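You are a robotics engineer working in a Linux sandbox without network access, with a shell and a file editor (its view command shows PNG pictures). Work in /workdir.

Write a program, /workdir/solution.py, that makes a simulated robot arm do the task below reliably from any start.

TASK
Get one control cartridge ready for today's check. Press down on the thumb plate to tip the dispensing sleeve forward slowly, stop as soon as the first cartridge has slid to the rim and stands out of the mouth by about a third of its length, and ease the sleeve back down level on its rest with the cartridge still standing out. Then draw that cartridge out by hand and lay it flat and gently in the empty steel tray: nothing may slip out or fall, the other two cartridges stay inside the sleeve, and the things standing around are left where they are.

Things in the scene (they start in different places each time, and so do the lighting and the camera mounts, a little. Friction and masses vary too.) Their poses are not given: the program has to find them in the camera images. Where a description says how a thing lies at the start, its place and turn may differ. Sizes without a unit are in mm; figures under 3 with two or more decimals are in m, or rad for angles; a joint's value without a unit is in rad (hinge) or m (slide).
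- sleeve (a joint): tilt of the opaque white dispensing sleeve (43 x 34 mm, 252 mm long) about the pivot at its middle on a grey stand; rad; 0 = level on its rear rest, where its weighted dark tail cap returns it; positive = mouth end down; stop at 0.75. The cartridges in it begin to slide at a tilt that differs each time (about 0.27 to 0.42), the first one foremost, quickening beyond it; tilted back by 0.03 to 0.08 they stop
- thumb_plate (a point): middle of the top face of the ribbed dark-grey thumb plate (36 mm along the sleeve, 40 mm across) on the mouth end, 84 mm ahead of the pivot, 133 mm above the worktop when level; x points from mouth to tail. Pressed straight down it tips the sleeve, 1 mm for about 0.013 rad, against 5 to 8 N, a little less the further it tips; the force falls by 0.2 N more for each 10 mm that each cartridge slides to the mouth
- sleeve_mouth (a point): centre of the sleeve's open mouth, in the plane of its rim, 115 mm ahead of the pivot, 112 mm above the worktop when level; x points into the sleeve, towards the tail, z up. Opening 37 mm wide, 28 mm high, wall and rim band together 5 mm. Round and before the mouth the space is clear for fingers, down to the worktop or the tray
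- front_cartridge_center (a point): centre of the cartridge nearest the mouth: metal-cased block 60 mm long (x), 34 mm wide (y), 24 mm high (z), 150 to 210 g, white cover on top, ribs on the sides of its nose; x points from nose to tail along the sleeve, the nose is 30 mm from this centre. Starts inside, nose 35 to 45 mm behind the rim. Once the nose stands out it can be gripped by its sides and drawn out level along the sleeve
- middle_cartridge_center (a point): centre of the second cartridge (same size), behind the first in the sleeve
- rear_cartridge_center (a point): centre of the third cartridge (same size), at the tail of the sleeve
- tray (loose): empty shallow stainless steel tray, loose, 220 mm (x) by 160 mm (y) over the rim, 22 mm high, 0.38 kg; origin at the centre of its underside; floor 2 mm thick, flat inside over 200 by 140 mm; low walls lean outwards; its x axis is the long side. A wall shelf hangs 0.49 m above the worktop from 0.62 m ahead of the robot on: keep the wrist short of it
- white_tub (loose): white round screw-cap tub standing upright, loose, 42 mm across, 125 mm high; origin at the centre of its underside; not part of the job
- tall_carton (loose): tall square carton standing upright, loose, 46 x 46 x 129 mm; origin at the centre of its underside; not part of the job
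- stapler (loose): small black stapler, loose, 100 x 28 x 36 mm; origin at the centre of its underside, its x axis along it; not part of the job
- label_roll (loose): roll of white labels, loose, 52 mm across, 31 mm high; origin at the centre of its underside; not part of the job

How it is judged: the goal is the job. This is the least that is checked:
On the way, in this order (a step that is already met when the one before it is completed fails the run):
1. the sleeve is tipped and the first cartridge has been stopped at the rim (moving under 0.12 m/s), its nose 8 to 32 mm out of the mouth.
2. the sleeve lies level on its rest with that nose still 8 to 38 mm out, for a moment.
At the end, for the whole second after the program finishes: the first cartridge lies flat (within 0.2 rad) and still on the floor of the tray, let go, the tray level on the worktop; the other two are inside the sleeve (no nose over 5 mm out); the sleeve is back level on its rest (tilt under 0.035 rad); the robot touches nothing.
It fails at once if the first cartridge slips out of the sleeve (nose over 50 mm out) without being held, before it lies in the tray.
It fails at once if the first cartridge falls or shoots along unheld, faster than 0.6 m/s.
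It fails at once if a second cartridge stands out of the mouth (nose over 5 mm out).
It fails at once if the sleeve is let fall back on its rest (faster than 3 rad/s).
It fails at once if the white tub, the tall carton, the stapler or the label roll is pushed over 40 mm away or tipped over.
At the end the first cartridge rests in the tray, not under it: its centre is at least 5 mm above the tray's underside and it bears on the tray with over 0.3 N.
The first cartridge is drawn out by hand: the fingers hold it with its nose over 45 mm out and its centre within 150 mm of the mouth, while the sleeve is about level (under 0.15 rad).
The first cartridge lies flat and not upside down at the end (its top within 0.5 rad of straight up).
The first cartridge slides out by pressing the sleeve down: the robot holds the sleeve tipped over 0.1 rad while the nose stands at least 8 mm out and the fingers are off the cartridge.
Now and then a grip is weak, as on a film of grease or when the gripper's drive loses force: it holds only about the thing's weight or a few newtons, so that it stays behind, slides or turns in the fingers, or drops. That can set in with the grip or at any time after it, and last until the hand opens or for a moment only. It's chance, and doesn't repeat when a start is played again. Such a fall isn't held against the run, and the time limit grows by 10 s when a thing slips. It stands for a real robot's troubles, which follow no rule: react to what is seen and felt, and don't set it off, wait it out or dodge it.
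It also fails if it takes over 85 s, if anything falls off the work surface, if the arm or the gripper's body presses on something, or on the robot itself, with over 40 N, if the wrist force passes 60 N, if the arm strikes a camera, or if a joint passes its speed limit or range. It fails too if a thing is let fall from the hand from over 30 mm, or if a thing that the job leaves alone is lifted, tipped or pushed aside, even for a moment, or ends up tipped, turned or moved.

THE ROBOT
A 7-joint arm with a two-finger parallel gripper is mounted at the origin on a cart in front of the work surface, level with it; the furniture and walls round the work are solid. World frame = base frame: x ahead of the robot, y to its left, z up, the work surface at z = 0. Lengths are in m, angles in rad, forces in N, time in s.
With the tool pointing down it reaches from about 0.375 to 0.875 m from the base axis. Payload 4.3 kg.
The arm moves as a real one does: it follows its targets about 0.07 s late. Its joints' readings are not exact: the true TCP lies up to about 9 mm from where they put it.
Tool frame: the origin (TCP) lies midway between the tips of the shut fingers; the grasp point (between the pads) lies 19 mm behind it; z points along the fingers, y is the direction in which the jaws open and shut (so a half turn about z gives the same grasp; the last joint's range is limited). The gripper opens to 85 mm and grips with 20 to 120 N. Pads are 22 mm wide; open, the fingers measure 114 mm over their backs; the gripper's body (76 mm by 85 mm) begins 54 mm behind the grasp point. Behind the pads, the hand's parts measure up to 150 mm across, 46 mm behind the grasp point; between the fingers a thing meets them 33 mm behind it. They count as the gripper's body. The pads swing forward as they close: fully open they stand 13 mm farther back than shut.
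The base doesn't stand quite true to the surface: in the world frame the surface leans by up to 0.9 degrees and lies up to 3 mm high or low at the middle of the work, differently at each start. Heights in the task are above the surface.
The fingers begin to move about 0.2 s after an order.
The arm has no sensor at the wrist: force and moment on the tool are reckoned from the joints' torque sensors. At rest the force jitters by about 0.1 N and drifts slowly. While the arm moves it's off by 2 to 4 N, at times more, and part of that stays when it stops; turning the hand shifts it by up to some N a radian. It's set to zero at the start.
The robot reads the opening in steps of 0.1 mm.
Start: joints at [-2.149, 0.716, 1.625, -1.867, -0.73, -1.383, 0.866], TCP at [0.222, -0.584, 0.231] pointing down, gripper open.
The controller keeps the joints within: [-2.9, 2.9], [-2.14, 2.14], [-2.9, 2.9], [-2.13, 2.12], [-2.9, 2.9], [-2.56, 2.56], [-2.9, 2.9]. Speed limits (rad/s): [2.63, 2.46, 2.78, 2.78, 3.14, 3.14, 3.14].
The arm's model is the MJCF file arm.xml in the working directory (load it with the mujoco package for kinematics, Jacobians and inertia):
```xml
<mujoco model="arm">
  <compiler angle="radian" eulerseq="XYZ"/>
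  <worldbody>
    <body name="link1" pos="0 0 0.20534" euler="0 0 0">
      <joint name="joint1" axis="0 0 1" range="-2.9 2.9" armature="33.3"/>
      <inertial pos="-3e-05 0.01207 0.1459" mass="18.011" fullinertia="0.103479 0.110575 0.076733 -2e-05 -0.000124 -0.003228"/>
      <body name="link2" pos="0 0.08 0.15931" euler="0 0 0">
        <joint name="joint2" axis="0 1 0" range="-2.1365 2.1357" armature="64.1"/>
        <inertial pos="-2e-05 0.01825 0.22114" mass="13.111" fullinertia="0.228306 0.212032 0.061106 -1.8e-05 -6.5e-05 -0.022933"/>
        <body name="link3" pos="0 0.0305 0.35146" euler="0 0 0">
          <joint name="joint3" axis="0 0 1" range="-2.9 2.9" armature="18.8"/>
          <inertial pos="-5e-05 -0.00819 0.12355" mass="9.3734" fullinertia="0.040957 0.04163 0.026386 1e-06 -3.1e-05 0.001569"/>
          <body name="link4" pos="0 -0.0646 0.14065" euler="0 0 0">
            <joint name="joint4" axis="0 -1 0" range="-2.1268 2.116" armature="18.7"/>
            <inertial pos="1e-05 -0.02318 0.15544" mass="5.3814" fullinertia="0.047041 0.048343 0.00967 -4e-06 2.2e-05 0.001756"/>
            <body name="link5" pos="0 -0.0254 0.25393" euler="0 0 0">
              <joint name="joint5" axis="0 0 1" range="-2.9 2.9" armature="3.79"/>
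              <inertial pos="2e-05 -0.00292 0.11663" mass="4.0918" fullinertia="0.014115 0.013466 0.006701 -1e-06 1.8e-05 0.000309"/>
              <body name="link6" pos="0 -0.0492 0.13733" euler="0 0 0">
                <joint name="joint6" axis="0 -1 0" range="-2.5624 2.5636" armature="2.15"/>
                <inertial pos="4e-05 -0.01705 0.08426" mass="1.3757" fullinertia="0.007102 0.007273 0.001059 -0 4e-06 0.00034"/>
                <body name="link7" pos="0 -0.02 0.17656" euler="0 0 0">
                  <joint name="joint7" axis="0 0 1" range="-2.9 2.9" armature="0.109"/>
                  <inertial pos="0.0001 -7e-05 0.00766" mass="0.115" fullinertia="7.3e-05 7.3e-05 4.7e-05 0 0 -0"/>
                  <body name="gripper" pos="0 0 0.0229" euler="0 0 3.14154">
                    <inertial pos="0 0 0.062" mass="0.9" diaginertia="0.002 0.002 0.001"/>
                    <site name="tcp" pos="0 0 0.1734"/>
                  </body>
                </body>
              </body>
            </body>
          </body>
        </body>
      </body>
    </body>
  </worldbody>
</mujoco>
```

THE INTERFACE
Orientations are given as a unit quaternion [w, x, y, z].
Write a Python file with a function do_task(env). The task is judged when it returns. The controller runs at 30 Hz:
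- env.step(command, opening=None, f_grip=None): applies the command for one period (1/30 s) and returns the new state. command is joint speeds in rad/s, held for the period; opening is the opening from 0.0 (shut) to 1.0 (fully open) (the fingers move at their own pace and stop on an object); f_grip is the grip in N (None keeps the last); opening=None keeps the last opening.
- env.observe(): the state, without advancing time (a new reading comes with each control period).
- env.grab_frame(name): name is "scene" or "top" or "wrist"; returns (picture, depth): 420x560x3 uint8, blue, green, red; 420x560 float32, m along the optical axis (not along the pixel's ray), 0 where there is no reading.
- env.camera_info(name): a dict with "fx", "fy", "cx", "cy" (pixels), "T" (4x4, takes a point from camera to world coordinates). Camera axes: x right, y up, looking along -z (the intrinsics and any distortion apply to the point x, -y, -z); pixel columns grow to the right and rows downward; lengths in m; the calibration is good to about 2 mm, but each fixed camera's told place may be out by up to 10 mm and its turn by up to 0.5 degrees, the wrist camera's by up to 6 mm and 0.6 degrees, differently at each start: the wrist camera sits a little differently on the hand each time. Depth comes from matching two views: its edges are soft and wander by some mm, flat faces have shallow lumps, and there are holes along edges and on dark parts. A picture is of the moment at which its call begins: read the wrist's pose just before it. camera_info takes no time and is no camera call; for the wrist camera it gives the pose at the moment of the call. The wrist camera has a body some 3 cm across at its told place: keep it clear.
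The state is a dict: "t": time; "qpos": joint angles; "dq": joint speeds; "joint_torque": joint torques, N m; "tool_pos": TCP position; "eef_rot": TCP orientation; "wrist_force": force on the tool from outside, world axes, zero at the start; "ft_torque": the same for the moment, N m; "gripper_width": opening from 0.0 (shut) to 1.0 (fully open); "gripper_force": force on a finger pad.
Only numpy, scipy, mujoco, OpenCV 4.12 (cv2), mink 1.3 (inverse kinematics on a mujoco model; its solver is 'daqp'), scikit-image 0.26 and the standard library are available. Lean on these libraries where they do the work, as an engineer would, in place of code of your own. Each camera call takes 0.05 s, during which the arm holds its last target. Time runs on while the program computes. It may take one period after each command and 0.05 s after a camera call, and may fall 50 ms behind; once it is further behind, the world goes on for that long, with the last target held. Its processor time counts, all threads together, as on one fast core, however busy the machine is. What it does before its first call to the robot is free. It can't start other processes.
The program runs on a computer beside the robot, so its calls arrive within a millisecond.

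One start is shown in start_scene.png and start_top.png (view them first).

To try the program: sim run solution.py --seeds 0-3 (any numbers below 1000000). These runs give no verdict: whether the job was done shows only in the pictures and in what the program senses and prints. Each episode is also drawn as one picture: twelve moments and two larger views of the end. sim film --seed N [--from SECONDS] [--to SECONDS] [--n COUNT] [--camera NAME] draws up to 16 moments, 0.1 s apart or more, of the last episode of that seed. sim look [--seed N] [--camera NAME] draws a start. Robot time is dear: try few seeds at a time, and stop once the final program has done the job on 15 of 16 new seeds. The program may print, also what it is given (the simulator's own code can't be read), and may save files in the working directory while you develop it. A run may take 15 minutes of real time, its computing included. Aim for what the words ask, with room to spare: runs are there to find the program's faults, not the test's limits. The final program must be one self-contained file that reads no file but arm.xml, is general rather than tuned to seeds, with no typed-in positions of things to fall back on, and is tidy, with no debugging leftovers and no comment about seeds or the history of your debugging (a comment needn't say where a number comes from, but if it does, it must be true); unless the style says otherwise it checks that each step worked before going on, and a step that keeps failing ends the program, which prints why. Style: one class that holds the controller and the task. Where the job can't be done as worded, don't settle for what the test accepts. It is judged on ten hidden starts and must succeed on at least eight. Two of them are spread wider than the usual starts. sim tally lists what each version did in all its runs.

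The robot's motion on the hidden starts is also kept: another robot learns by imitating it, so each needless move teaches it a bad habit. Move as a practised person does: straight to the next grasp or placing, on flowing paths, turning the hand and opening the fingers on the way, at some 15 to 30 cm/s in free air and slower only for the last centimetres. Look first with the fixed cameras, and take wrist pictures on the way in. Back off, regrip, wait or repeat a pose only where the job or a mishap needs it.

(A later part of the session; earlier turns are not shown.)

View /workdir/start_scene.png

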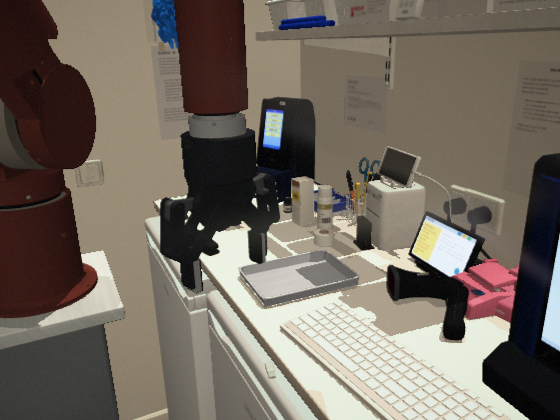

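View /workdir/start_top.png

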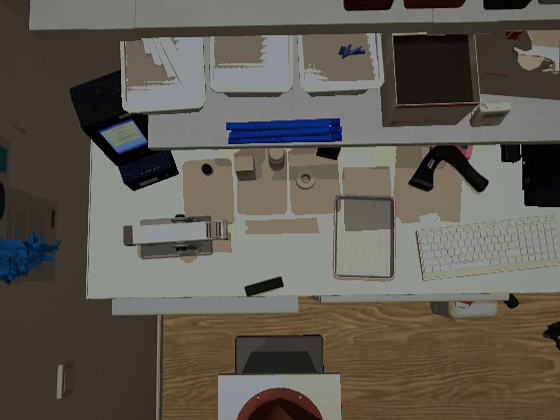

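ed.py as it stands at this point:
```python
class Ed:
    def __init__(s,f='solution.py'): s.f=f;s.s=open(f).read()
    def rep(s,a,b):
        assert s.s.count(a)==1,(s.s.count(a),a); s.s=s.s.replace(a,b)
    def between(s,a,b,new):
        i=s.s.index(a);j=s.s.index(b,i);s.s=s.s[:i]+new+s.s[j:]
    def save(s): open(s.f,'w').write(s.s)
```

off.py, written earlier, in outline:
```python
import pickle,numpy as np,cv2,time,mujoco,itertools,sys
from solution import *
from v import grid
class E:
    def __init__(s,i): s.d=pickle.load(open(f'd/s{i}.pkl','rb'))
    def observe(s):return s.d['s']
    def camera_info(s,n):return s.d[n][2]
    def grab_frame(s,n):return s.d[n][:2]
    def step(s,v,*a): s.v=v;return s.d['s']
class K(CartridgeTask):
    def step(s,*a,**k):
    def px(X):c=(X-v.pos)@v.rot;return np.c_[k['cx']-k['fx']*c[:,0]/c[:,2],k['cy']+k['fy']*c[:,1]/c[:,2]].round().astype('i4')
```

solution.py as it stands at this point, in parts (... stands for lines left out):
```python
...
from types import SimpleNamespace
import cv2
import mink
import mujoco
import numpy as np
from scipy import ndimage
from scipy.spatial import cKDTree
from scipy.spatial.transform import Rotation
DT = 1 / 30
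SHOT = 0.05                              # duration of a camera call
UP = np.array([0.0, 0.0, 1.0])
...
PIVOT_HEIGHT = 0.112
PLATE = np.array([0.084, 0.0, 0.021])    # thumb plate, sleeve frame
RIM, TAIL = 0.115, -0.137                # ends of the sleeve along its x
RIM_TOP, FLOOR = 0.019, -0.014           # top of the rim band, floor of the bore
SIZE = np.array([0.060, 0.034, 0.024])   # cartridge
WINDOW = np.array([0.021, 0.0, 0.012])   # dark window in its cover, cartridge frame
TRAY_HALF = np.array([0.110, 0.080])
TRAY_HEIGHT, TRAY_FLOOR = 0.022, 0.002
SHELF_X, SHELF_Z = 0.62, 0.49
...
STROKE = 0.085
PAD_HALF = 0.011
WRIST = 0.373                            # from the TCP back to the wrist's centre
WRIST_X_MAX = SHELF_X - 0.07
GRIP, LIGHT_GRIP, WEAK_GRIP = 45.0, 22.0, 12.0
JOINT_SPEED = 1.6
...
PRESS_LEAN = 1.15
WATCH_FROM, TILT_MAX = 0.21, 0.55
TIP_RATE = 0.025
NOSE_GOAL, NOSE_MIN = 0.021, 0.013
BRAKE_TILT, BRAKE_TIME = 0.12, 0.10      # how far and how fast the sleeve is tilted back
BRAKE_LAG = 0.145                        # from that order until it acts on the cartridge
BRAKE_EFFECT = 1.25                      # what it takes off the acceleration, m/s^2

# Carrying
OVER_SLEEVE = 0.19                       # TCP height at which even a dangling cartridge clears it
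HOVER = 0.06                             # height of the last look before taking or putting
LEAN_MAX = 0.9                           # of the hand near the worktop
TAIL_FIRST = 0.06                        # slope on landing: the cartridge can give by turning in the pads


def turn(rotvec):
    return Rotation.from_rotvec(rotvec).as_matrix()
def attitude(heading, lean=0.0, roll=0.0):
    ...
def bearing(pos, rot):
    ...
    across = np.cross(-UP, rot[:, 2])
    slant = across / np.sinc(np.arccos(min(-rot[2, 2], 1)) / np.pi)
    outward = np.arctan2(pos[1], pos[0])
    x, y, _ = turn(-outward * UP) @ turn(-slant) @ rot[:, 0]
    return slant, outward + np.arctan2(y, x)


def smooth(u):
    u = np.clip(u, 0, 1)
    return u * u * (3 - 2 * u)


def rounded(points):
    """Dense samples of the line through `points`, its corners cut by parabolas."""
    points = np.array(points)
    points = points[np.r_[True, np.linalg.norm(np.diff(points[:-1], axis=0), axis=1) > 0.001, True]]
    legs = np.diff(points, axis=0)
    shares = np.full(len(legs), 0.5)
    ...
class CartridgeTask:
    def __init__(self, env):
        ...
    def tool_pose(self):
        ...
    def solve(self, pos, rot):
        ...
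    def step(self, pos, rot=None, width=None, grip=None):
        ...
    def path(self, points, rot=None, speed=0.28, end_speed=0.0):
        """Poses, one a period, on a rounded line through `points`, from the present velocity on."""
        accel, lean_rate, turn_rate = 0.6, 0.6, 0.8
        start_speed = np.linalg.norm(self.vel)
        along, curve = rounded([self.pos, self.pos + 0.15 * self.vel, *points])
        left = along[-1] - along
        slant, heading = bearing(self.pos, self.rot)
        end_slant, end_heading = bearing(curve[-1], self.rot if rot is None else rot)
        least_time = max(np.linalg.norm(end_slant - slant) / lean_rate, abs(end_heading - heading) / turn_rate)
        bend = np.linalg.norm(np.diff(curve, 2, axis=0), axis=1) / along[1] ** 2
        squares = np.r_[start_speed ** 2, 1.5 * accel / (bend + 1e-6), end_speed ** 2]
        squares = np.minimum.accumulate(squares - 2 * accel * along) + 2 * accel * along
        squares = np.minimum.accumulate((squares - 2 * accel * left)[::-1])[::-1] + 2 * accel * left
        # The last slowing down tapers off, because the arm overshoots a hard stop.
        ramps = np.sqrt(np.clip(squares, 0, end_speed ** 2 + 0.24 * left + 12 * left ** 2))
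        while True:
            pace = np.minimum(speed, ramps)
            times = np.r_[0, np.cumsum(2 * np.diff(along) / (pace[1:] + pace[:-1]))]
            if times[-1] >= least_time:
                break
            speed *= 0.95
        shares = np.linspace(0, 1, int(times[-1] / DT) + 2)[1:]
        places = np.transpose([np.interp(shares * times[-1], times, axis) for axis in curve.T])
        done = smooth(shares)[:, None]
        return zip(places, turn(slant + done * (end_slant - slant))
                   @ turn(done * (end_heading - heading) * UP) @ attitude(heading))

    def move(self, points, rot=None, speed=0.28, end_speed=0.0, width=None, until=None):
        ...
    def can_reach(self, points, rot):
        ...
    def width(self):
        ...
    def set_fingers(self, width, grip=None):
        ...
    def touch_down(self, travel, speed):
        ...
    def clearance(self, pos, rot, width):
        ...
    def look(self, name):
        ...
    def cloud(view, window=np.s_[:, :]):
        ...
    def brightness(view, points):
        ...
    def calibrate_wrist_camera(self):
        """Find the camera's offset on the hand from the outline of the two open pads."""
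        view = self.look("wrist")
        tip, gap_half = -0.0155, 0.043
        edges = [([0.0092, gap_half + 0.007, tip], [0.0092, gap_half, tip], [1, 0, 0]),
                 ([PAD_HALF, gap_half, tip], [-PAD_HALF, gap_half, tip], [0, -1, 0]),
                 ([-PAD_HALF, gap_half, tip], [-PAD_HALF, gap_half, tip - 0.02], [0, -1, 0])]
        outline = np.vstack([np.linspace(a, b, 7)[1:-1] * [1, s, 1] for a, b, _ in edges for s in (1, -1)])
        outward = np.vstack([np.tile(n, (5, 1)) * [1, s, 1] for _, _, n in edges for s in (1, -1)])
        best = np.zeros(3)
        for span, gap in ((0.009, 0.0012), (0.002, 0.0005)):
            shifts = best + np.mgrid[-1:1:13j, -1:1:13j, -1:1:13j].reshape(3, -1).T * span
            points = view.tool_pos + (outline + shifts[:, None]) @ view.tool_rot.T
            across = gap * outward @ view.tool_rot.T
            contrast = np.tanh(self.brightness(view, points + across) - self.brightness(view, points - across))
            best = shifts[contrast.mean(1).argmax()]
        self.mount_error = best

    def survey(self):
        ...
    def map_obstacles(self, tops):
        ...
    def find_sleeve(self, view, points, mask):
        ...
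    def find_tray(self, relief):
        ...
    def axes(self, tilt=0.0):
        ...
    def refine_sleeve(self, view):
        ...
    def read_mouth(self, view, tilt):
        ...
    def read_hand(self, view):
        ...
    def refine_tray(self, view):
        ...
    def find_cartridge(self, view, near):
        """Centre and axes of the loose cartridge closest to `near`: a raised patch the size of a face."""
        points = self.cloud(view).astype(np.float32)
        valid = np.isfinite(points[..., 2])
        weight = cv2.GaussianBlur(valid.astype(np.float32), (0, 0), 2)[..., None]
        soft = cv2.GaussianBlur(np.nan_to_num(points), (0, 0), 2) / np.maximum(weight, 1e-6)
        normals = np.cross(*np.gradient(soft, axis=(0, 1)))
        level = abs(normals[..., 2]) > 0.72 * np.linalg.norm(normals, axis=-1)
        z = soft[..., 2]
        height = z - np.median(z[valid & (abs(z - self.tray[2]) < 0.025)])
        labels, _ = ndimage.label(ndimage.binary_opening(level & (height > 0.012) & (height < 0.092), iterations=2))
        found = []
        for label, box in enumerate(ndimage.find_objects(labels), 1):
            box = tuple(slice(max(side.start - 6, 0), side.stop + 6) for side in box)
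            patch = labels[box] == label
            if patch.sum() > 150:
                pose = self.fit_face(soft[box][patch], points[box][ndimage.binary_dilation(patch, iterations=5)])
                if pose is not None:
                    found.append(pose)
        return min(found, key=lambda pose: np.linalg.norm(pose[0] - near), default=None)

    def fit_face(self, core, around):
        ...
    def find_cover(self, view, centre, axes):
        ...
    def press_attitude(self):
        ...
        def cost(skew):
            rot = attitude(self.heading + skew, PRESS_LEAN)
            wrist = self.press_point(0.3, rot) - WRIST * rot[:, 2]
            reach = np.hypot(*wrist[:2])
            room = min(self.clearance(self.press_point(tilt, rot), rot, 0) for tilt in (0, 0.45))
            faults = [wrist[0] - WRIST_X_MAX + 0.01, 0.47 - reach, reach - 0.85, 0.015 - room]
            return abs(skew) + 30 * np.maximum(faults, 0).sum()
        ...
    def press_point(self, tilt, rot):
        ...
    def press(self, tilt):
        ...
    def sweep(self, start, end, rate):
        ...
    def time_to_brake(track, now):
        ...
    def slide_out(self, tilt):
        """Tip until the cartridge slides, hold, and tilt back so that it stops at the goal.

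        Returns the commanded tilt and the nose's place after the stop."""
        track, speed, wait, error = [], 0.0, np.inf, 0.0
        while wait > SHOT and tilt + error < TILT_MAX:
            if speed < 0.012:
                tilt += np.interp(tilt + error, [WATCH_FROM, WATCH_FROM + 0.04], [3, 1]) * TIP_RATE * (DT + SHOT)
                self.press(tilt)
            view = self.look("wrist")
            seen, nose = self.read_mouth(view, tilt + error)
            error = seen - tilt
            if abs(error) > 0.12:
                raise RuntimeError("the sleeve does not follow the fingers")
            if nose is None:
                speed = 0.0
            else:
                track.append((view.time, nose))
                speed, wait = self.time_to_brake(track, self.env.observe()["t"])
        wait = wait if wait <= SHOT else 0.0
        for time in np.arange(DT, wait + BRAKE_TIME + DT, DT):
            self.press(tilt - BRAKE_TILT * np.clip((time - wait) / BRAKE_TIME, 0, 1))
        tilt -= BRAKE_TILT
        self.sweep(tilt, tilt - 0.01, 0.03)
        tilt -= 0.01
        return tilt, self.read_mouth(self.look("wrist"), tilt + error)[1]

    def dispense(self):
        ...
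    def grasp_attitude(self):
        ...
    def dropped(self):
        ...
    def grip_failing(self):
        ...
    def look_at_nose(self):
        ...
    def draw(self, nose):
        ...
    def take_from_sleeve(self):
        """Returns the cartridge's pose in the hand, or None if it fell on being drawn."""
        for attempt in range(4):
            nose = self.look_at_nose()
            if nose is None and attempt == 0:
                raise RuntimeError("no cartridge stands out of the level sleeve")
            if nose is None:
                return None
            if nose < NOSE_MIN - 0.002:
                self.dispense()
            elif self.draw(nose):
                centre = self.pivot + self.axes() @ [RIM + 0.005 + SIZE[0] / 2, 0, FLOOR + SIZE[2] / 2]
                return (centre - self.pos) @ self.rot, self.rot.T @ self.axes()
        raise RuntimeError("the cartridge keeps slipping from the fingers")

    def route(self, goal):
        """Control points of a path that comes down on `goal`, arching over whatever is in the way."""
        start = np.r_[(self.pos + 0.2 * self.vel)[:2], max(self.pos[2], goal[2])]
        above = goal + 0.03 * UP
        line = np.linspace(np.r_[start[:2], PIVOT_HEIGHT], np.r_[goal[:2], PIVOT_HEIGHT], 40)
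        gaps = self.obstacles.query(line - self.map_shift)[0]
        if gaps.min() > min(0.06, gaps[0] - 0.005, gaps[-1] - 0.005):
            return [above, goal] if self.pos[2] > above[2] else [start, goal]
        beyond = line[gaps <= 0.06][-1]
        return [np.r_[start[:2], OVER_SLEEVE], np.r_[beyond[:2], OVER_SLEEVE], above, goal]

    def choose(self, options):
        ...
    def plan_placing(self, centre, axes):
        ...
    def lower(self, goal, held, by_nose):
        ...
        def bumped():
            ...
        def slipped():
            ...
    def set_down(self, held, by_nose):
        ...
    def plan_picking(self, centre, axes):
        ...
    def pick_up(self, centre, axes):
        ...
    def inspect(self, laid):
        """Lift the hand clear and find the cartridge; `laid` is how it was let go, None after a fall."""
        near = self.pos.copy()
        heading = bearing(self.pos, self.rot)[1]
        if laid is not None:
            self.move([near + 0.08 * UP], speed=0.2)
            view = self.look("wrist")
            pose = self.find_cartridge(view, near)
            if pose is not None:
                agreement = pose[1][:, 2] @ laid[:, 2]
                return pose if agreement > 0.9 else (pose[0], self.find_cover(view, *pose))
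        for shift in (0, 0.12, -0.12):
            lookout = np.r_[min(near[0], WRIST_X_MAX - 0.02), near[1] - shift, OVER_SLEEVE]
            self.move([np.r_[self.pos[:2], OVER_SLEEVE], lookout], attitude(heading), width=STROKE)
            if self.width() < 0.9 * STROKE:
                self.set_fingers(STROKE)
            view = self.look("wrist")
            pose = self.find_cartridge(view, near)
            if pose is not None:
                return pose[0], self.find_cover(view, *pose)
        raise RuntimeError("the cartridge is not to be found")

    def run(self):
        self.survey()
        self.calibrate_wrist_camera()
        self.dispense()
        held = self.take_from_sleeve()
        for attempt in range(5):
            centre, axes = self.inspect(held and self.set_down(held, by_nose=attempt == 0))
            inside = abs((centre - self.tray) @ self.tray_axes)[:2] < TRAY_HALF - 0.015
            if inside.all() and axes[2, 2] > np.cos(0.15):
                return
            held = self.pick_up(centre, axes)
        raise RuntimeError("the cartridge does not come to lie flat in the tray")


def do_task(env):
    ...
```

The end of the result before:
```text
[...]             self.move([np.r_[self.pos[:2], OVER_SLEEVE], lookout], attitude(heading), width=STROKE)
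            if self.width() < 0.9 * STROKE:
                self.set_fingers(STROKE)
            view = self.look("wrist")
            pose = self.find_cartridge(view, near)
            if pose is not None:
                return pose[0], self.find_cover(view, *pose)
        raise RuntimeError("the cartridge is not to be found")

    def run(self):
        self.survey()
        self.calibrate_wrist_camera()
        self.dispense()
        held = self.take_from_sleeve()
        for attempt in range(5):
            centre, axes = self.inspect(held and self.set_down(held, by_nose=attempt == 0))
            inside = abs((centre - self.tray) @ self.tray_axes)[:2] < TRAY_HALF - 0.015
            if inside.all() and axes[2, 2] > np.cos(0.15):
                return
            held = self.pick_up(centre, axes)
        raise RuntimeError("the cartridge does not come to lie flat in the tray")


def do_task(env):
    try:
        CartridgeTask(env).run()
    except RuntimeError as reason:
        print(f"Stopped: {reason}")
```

```bash
cd /workdir; python - <<'E'
from ed import Ed
e=Ed()
e.between("        height = z - np.median(z[valid","        found = []",'''        worktop = np.median(z[valid & (abs(z - self.tray[2]) < 0.025)])
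        raised = (z > worktop + 0.012) & (z < view.tool_pos[2])
        labels, _ = ndimage.label(ndimage.binary_opening(level & raised, iterations=2))
''')
e.rep("                if pose is not None:\n                    found","                if pose is not None and pose[0][2] - abs(pose[1][2]) @ SIZE / 2 > worktop - 0.007:\n                    found")
e.between("        for shift in (0, 0.12, -0.12):","            if self.width() < 0.9",'''        for shift in (0.04, 0.16, -0.1):
            x, y, _ = near + shift * self.axes()[:, 0]
            lookout = np.array([np.clip(x, 0.42, WRIST_X_MAX - 0.02), y, LOOKOUT])
            self.move([np.r_[self.pos[:2], LOOKOUT], lookout], attitude(heading), width=STROKE)
''')
e.rep("HOVER = 0.06 ","LOOKOUT = 0.23                           # TCP height from which a fallen cartridge is sought\nHOVER = 0.06 ")
e.rep("WRIST_X_MAX + 0.01,","WRIST_X_MAX + 0.025,")
e.rep('''        view = self.look("wrist")
        self.refine_sleeve(view)
''','''        view, level = self.look("wrist"), self.pivot[2]
        self.refine_sleeve(view)
        if self.pivot[2] < level - 0.009:
            raise RuntimeError("the sleeve has not come back to its rest")
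''')
e.rep("        return [np.r_[start[:2], OVER_SLEEVE], np.r_[beyond[:2], OVER_SLEEVE], above, goal]","        height = max(OVER_SLEEVE, goal[2], min(self.pos[2] + 0.03, LOOKOUT))\n        return [np.r_[start[:2], height], np.r_[beyond[:2], height], above, goal]")
e.rep("        if gaps.min() > min(0.06, gaps[0] - 0.005, gaps[-1] - 0.005):","        if gaps.min() > np.clip(min(gaps[0], gaps[-1]) - 0.005, 0.025, 0.06):")
e.rep("Control points of a path","Way points of a path")
e.rep("def smooth(u):\n    u = np.clip(u, 0, 1)\n    return u * u * (3 - 2 * u)\n\n\n","")
e.rep("smooth(shares)[:, None]","(shares ** 2 * (3 - 2 * shares))[:, None]")
e.save()
E
cat > off4.py <<'E'
from off import *
rng=np.random.default_rng(1);bad=0
for n in range(150):
    s=K(E(0));s.arm.data.mocap_pos[0,1]=.51;left=n%2;yaw=rng.uniform(-.4,.45);s.heading=yaw-np.pi/2;a=s.axes()[:,0]
    m=np.array([rng.uniform(.4,.58),rng.uniform(0,.24) if left else rng.uniform(-.4,-.12),.112]);s.pivot=m-RIM*a
    s.tray=np.array([rng.uniform(.41,.55),rng.uniform(-.26,m[1]-.1) if left else rng.uniform(m[1]+.37,.39),0]);s.tray_axes=turn(rng.uniform(-.8,.8)*UP)
    s.map_obstacles(s.pivot+np.array([[x,y,.018] for x in np.arange(-.135,.115,.004) for y in np.arange(-.02,.021,.004)])@s.axes().T);s.L=[];o=[]
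    def rep(): o.append(np.max(s.L,0));s.L=[]
    R=s.press_attitude();h=s.press_point(0,R)+.045*UP+.035*a;s.move([h+.02*UP+.04*a,h],R);s.move([s.press_point(0,R)]);s.sweep(0,.45,.5);s.sweep(.45,0,.5);rep();q=s.arm.q
    h=s.pivot+s.axes()@[RIM+.02,0,.045];s.move([np.r_[s.pos[:2],h[2]+.004],h],s.grasp_attitude());rep();s.move([h-.056*UP-.007*a]);s.L=[];s.move([s.pos+.045*a],speed=.07,end_speed=.06);rep()
    c=s.pivot + s.axes() @ [RIM + 0.035, 0,-.002];sk=np.arctan2(R[1,0],R[0,0])-s.heading
    try:g,r,w=s.plan_placing((c-s.pos)@s.rot,s.rot.T@s.axes())
    except RuntimeError: print('NOPLAN',m,yaw,s.tray);continue
    sw=Rotation.from_matrix(r@s.rot.T).magnitude();s.move(s.route(g+HOVER*UP),r);rep();o=np.array(o)
    if o[:,0].max()>.003 or o[2,1]>.02 or o[:,2].max()>-.014 or sw>.3 or abs(sk)>.49: print(m[:2],round(yaw,2),s.tray[:2],'skew %.2f swing %.2f j4 %.2f'%(sk,sw,q[3]),*o)
E
python off4.py
```

```text
[0.573 0.13 ] -0.34 [ 0.518 -0.107] skew 0.00 swing 0.06 j4 -1.97 [ 0.001  0.026 -0.027  0.875] [ 0.004  0.139 -0.02   1.6  ] [ 0.     0.    -0.022  0.13 ] [ 0.     0.    -0.037  1.123]
[0.539 0.169] -0.21 [ 0.531 -0.212] skew 0.00 swing 0.06 j4 -1.99 [ 0.001  0.04  -0.025  0.935] [ 0.004  0.125 -0.022  1.6  ] [ 0.     0.    -0.045  0.136] [ 0.     0.    -0.052  1.111]
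```

```bash
cd /workdir; python - <<'E'
from ed import Ed
e=Ed()
e.rep("            if nose < NOSE_MIN - 0.002:","            print(f\"The sleeve is level and the nose stands {1000 * nose:.0f} mm out.\")\n            if nose < NOSE_MIN - 0.002:")
e.rep("np.cos(0.15):\n","np.cos(0.15):\n                print(\"The cartridge lies flat in the tray.\")\n")
e.rep("            held = self.pick_up","            print(\"The cartridge is not flat in the tray: taking it up again.\")\n            held = self.pick_up")
e.rep("        for shift in (0.04, 0.16","        print(\"The cartridge is lost: looking for it.\")\n        for shift in (0.04, 0.16")
e.save()
E
sim run solution.py --seeds 100-107
```

```text
seed 100: ran (22.97 s, 0.1 s of it while the program computed)
  peaks (forces smoothed over 0.04 s; joint_speed as a share of its limit): {'wrist_N': 8.85, 'joint_speed': 0.51}
  printed:
    The sleeve is level and the nose stands 22 mm out.
    The cartridge lies flat in the tray.
seed 101: ran (24.01 s, 0.12 s of it while the program computed)
  peaks (forces smoothed over 0.04 s; joint_speed as a share of its limit): {'wrist_N': 11.26, 'joint_speed': 0.53}
  printed:
    The sleeve is level and the nose stands 22 mm out.
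    The cartridge lies flat in the tray.
seed 102: ran (20.37 s, 0.12 s of it while the program computed)
  peaks (forces smoothed over 0.04 s; joint_speed as a share of its limit): {'wrist_N': 8.49, 'joint_speed': 0.29}
  printed:
    The sleeve is level and the nose stands 22 mm out.
    The cartridge lies flat in the tray.
seed 103: ran (21.82 s, 0.12 s of it while the program computed)
  peaks (forces smoothed over 0.04 s; joint_speed as a share of its limit): {'wrist_N': 7.34, 'joint_speed': 0.54}
  printed:
    The sleeve is level and the nose stands 22 mm out.
    The cartridge lies flat in the tray.
seed 104: ran (19.23 s, 0.12 s of it while the program computed)
  peaks (forces smoothed over 0.04 s; joint_speed as a share of its limit): {'wrist_N': 8.68, 'joint_speed': 0.46}
  printed:
    The sleeve is level and the nose stands 24 mm out.
    The cartridge lies flat in the tray.
seed 105: ran (19.64 s, 0.12 s of it while the program computed)
  peaks (forces smoothed over 0.04 s; joint_speed as a share of its limit): {'wrist_N': 8.7, 'joint_speed': 0.55}
  printed:
    The sleeve is level and the nose stands 22 mm out.
    The cartridge lies flat in the tray.
seed 106: ran (25.58 s, 0.13 s of it while the program computed)
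  peaks (forces smoothed over 0.04 s; joint_speed as a share of its limit): {'wrist_N': 9.55, 'joint_speed': 0.48}
  printed:
    The sleeve is level and the nose stands 23 mm out.
    The cartridge lies flat in the tray.
seed 107: ran (19.66 s, 0.12 s of it while the program computed)
  peaks (forces smoothed over 0.04 s; joint_speed as a share of its limit): {'wrist_N': 8.67, 'joint_speed': 0.43}
  printed:
    The sleeve is level and the nose stands 19 mm out.
    The cartridge lies flat in the tray.
seed 100 drawn, picture: /workdir/pics/film_46_100.png
seed 101 drawn, picture: /workdir/pics/film_46_101.png
seed 102 drawn, picture: /workdir/pics/film_46_102.png
seed 103 drawn, picture: /workdir/pics/film_46_103.png
seed 104 drawn, picture: /workdir/pics/film_46_104.png
seed 105 drawn, picture: /workdir/pics/film_46_105.png
seed 106 drawn, picture: /workdir/pics/film_46_106.png
seed 107 drawn, picture: /workdir/pics/film_46_107.png
8 run
```

```bash
cd /workdir; inj(){ (cat solution.py devtail.py inj.py; echo "$2") > devi.py; sim run devi.py --seeds $1 | grep -v refine; }
inj 5 "MODE='ramp';AT=32;W=3;SHORT=.021"; inj 3 "MODE='ramp';AT=32;W=5.5;SHORT=.021"
```

```text
seed 5: stopped at 30.66 s: the arm or the gripper's body pressed on something with over 40 N (arm upper2 on wall_shaft_c0) (30.66 s, 0.97 s of it while the program computed)
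  peaks (forces smoothed over 0.04 s; joint_speed as a share of its limit): {'wrist_N': 11.63, 'joint_speed': 0.56}
  printed:
    slide: t 9.2 tilterr 0.003 max tilt 0.309 last noses [-34.9 -32.2 -29.3 -26.2 -22.6 -18.7 -14.6 -10.2  22.5]
    level: t 12.0 tilt 0.004 nose 0.02331555907817541
    The sleeve is level and the nose stands 23 mm out.
    choose t 14.2 [0.4943 0.2178 0.0055] [-1.5567  0.06   -0.    ] 0.052000000000000005
    inj 32 32.6 52.5
    inj 36 32.6 52.5
    inj 40 33.6 8.1
    inj 44 33.7 6.4
    inj 48 33.7 5.0
    inj 52 33.7 3.5
    inj 56 33.7 0.9
    The cartridge is lost: looking for it.
    inspect t 17.0 FELL [  78.3304 -470.2443  141.2528] up [-0.012   0.0098 -0.9999]
    The cartridge is not flat in the tray: taking it up again.
    choose t 17.0 [ 0.5318 -0.2329  0.1332] [-1.8041  0.8    -0.0141] 0.056
    choose t 18.5 [ 0.5318 -0.2329  0.1332] [-1.8041  0.8    -0.0141] 0.056
    choose t 19.9 [0.4948 0.2423 0.0059] [-1.7982  0.788   0.    ] 0.05200000349217565
    touch 5.6
    inspect t 26.7 laid [-0.7363  4.7304 13.9729] up [ 0.0128 -0.0061 -0.9999]
    The cartridge is not flat in the tray: taking it up again.
    choose t 26.7 [0.4945 0.2471 0.0145] [-1.8009  0.8    -0.0087] 0.056
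    choose t 27.4 [0.4952 0.2469 0.0146] [-1.8164  0.7998 -0.0249] 0.056
    choose t 28.9 [0.4946 0.2209 0.0325] [-1.0205 -0.7765 -0.    ] 0.052000002998361716
    tag 49204 mount [4.5    2.3333 3.6667] ik [0.0006 0.0007 0.0005 0.0166 0.0334 0.008 ] shelf 0.030 vmax 0.32
seed 5 drawn, picture: /workdir/pics/film_47_5.png
1 run
seed 3: stopped at 20.50 s: the force at the wrist passed 60 N (20.5 s, 0.11 s of it while the program computed)
  peaks (forces smoothed over 0.04 s; joint_speed as a share of its limit): {'wrist_N': 60.37, 'joint_speed': 0.57}
  printed:
    slide: t 12.3 tilterr 0.009 max tilt 0.378 last noses [-27.8 -25.4 -22.7 -19.7 -16.3 -12.8  -8.8  -4.5  21.1]
    level: t 15.3 tilt 0.003 nose 0.021648218739041283
    The sleeve is level and the nose stands 22 mm out.
    choose t 17.5 [0.4501 0.1869 0.0058] [-1.4331  0.06    0.    ] 0.052000000000000005
    inj 32 32.7 49.9
    inj 36 32.7 49.9
    inj 40 33.6 8.4
    inj 44 33.7 6.7
    inj 48 33.7 5.3
    hand t 20.2 [-11.7974   0.       6.6846] [-1.4371 -0.0193  0.0035]
    tag 91593 mount [ 0.6667  1.1667 -1.5   ] ik [0.0001 0.0001 0.0002 0.0007 0.0003 0.0003] shelf 0.047 vmax 0.32
seed 3 drawn, picture: /workdir/pics/film_48_3.png
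1 run
```

View /workdir/pics/film_47_5.png

```bash
cd /workdir; python - <<'E'
from off import *
D=pickle.load(open('d/r91593.pkl','rb'));v=D['views'][-1];P=(K.cloud(v).reshape(-1,3)-v.tool_pos)@v.tool_rot;P=P[abs(P[:,1])<.009]
im=np.full((840,840,3),255,'u1')
for p in P: cv2.circle(im,(int(480+p[0]*6e3),int(360+p[2]*6e3)),1,(0,0,0),-1)
for k in range(0,840,60):cv2.line(im,(k,0),(k,840),(0,0,255) if k==480 else (200,)*3);cv2.line(im,(0,k),(840,k),(0,0,255) if k==360 else (200,)*3)
cv2.imwrite('a.png',np.hstack([cv2.resize(v.colour,None,fx=2,fy=2),im]))
for l in D['log'][-12:]:print(round(l['t'],2),l['tool_pos'],l['wrist_force'],l['gripper_force'])
D=pickle.load(open('d/r49204.pkl','rb'));s=K(E(0))
for l in D['log'][-50::7]:
    s.arm.update(l['qpos']);d=s.arm.data;print(l['qpos'],d.xpos[3],d.xpos[4],d.xmat[4].reshape(3,3)[:,1])
E
cp d/r91593.pkl d/droop.pkl
```

View /workdir/a.png

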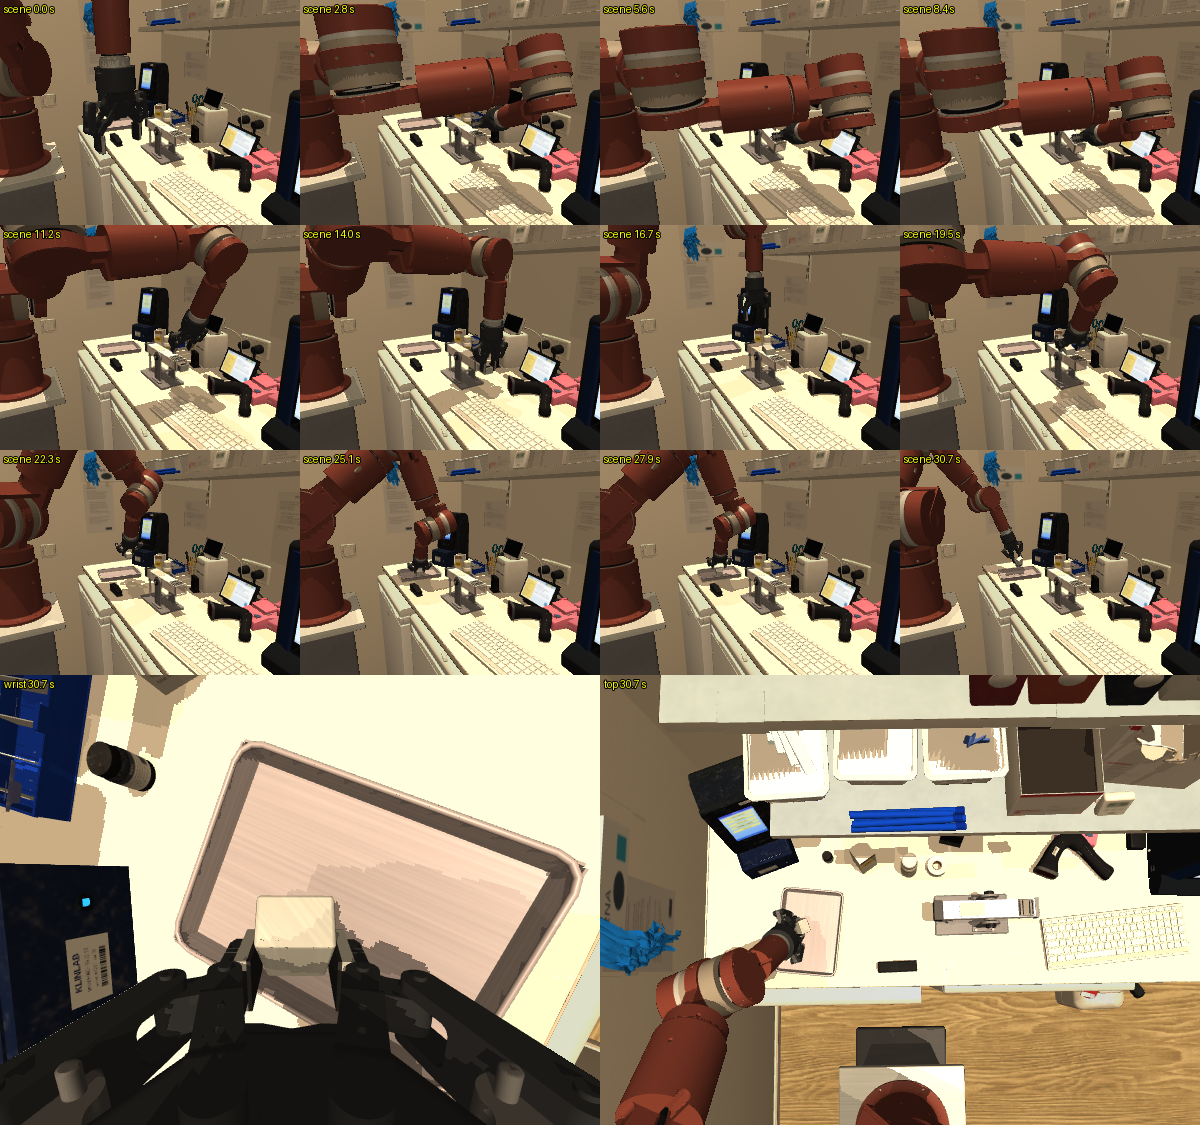

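```text
20.06 [0.454 0.185 0.082] [-1.262  0.331 -2.329] 44.72763240337372
20.09 [0.454 0.185 0.079] [-0.813 -0.803 -2.782] 44.72755014896393
20.12 [0.454 0.186 0.076] [-0.49  -1.126 -2.695] 44.728102684020996
20.16 [0.453 0.186 0.073] [-0.025 -1.333 -2.286] 44.728721380233765
20.24 [0.452 0.185 0.067] [-1.722 -2.115 -2.882] 44.72294747829437
20.27 [0.451 0.185 0.065] [-1.725 -2.281 -2.338] 44.73053276538849
20.31 [0.451 0.185 0.064] [-2.941 -2.006 -1.859] 44.738436341285706
20.34 [0.451 0.186 0.062] [-3.529 -1.655 -1.282] 44.743430614471436
20.38 [0.452 0.186 0.06 ] [-2.672 -0.893 -1.797] 44.74451959133148
20.41 [0.453 0.187 0.057] [-1.435 -0.41  -2.35 ] 44.74481821060181
20.44 [0.453 0.187 0.054] [-3.894 -3.445 47.199] 50.11504054069519
20.48 [0.454 0.187 0.051] [-5.061 -1.521 66.75 ] 65.10743737220764
[-0.053  0.906 -0.006 -1.929  1.429 -0.804  0.449] [0.282 0.096 0.582] [0.389 0.026 0.669] [ 0.056  0.998 -0.005]
[-0.052  0.904 -0.006 -1.929  1.429 -0.8    0.451] [0.282 0.096 0.582] [0.388 0.026 0.669] [ 0.056  0.998 -0.004]
[ 0.004  0.853 -0.032 -1.943  1.429 -0.751  0.466] [0.264 0.112 0.596] [0.369 0.048 0.69 ] [ 0.017  1.    -0.024]
[ 0.141  0.786 -0.108 -1.955  1.428 -0.668  0.499] [0.231 0.144 0.613] [0.333 0.094 0.717] [-0.064  0.995 -0.077]
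[ 0.342  0.73  -0.207 -1.955  1.368 -0.539  0.606] [0.184 0.183 0.626] [0.284 0.151 0.74 ] [-0.184  0.973 -0.137]
[ 0.576  0.696 -0.274 -1.942  1.124 -0.364  0.897] [0.129 0.215 0.634] [0.227 0.205 0.754] [-0.351  0.92  -0.173]
[ 0.839  0.725 -0.387 -1.93   0.785 -0.279  1.27 ] [0.073 0.247 0.628] [0.168 0.263 0.749] [-0.501  0.829 -0.25 ]
[ 1.113  0.865 -0.583 -1.857  0.457 -0.348  1.643] [0.019 0.289 0.593] [0.105 0.34  0.711] [-0.591  0.69  -0.419]
```

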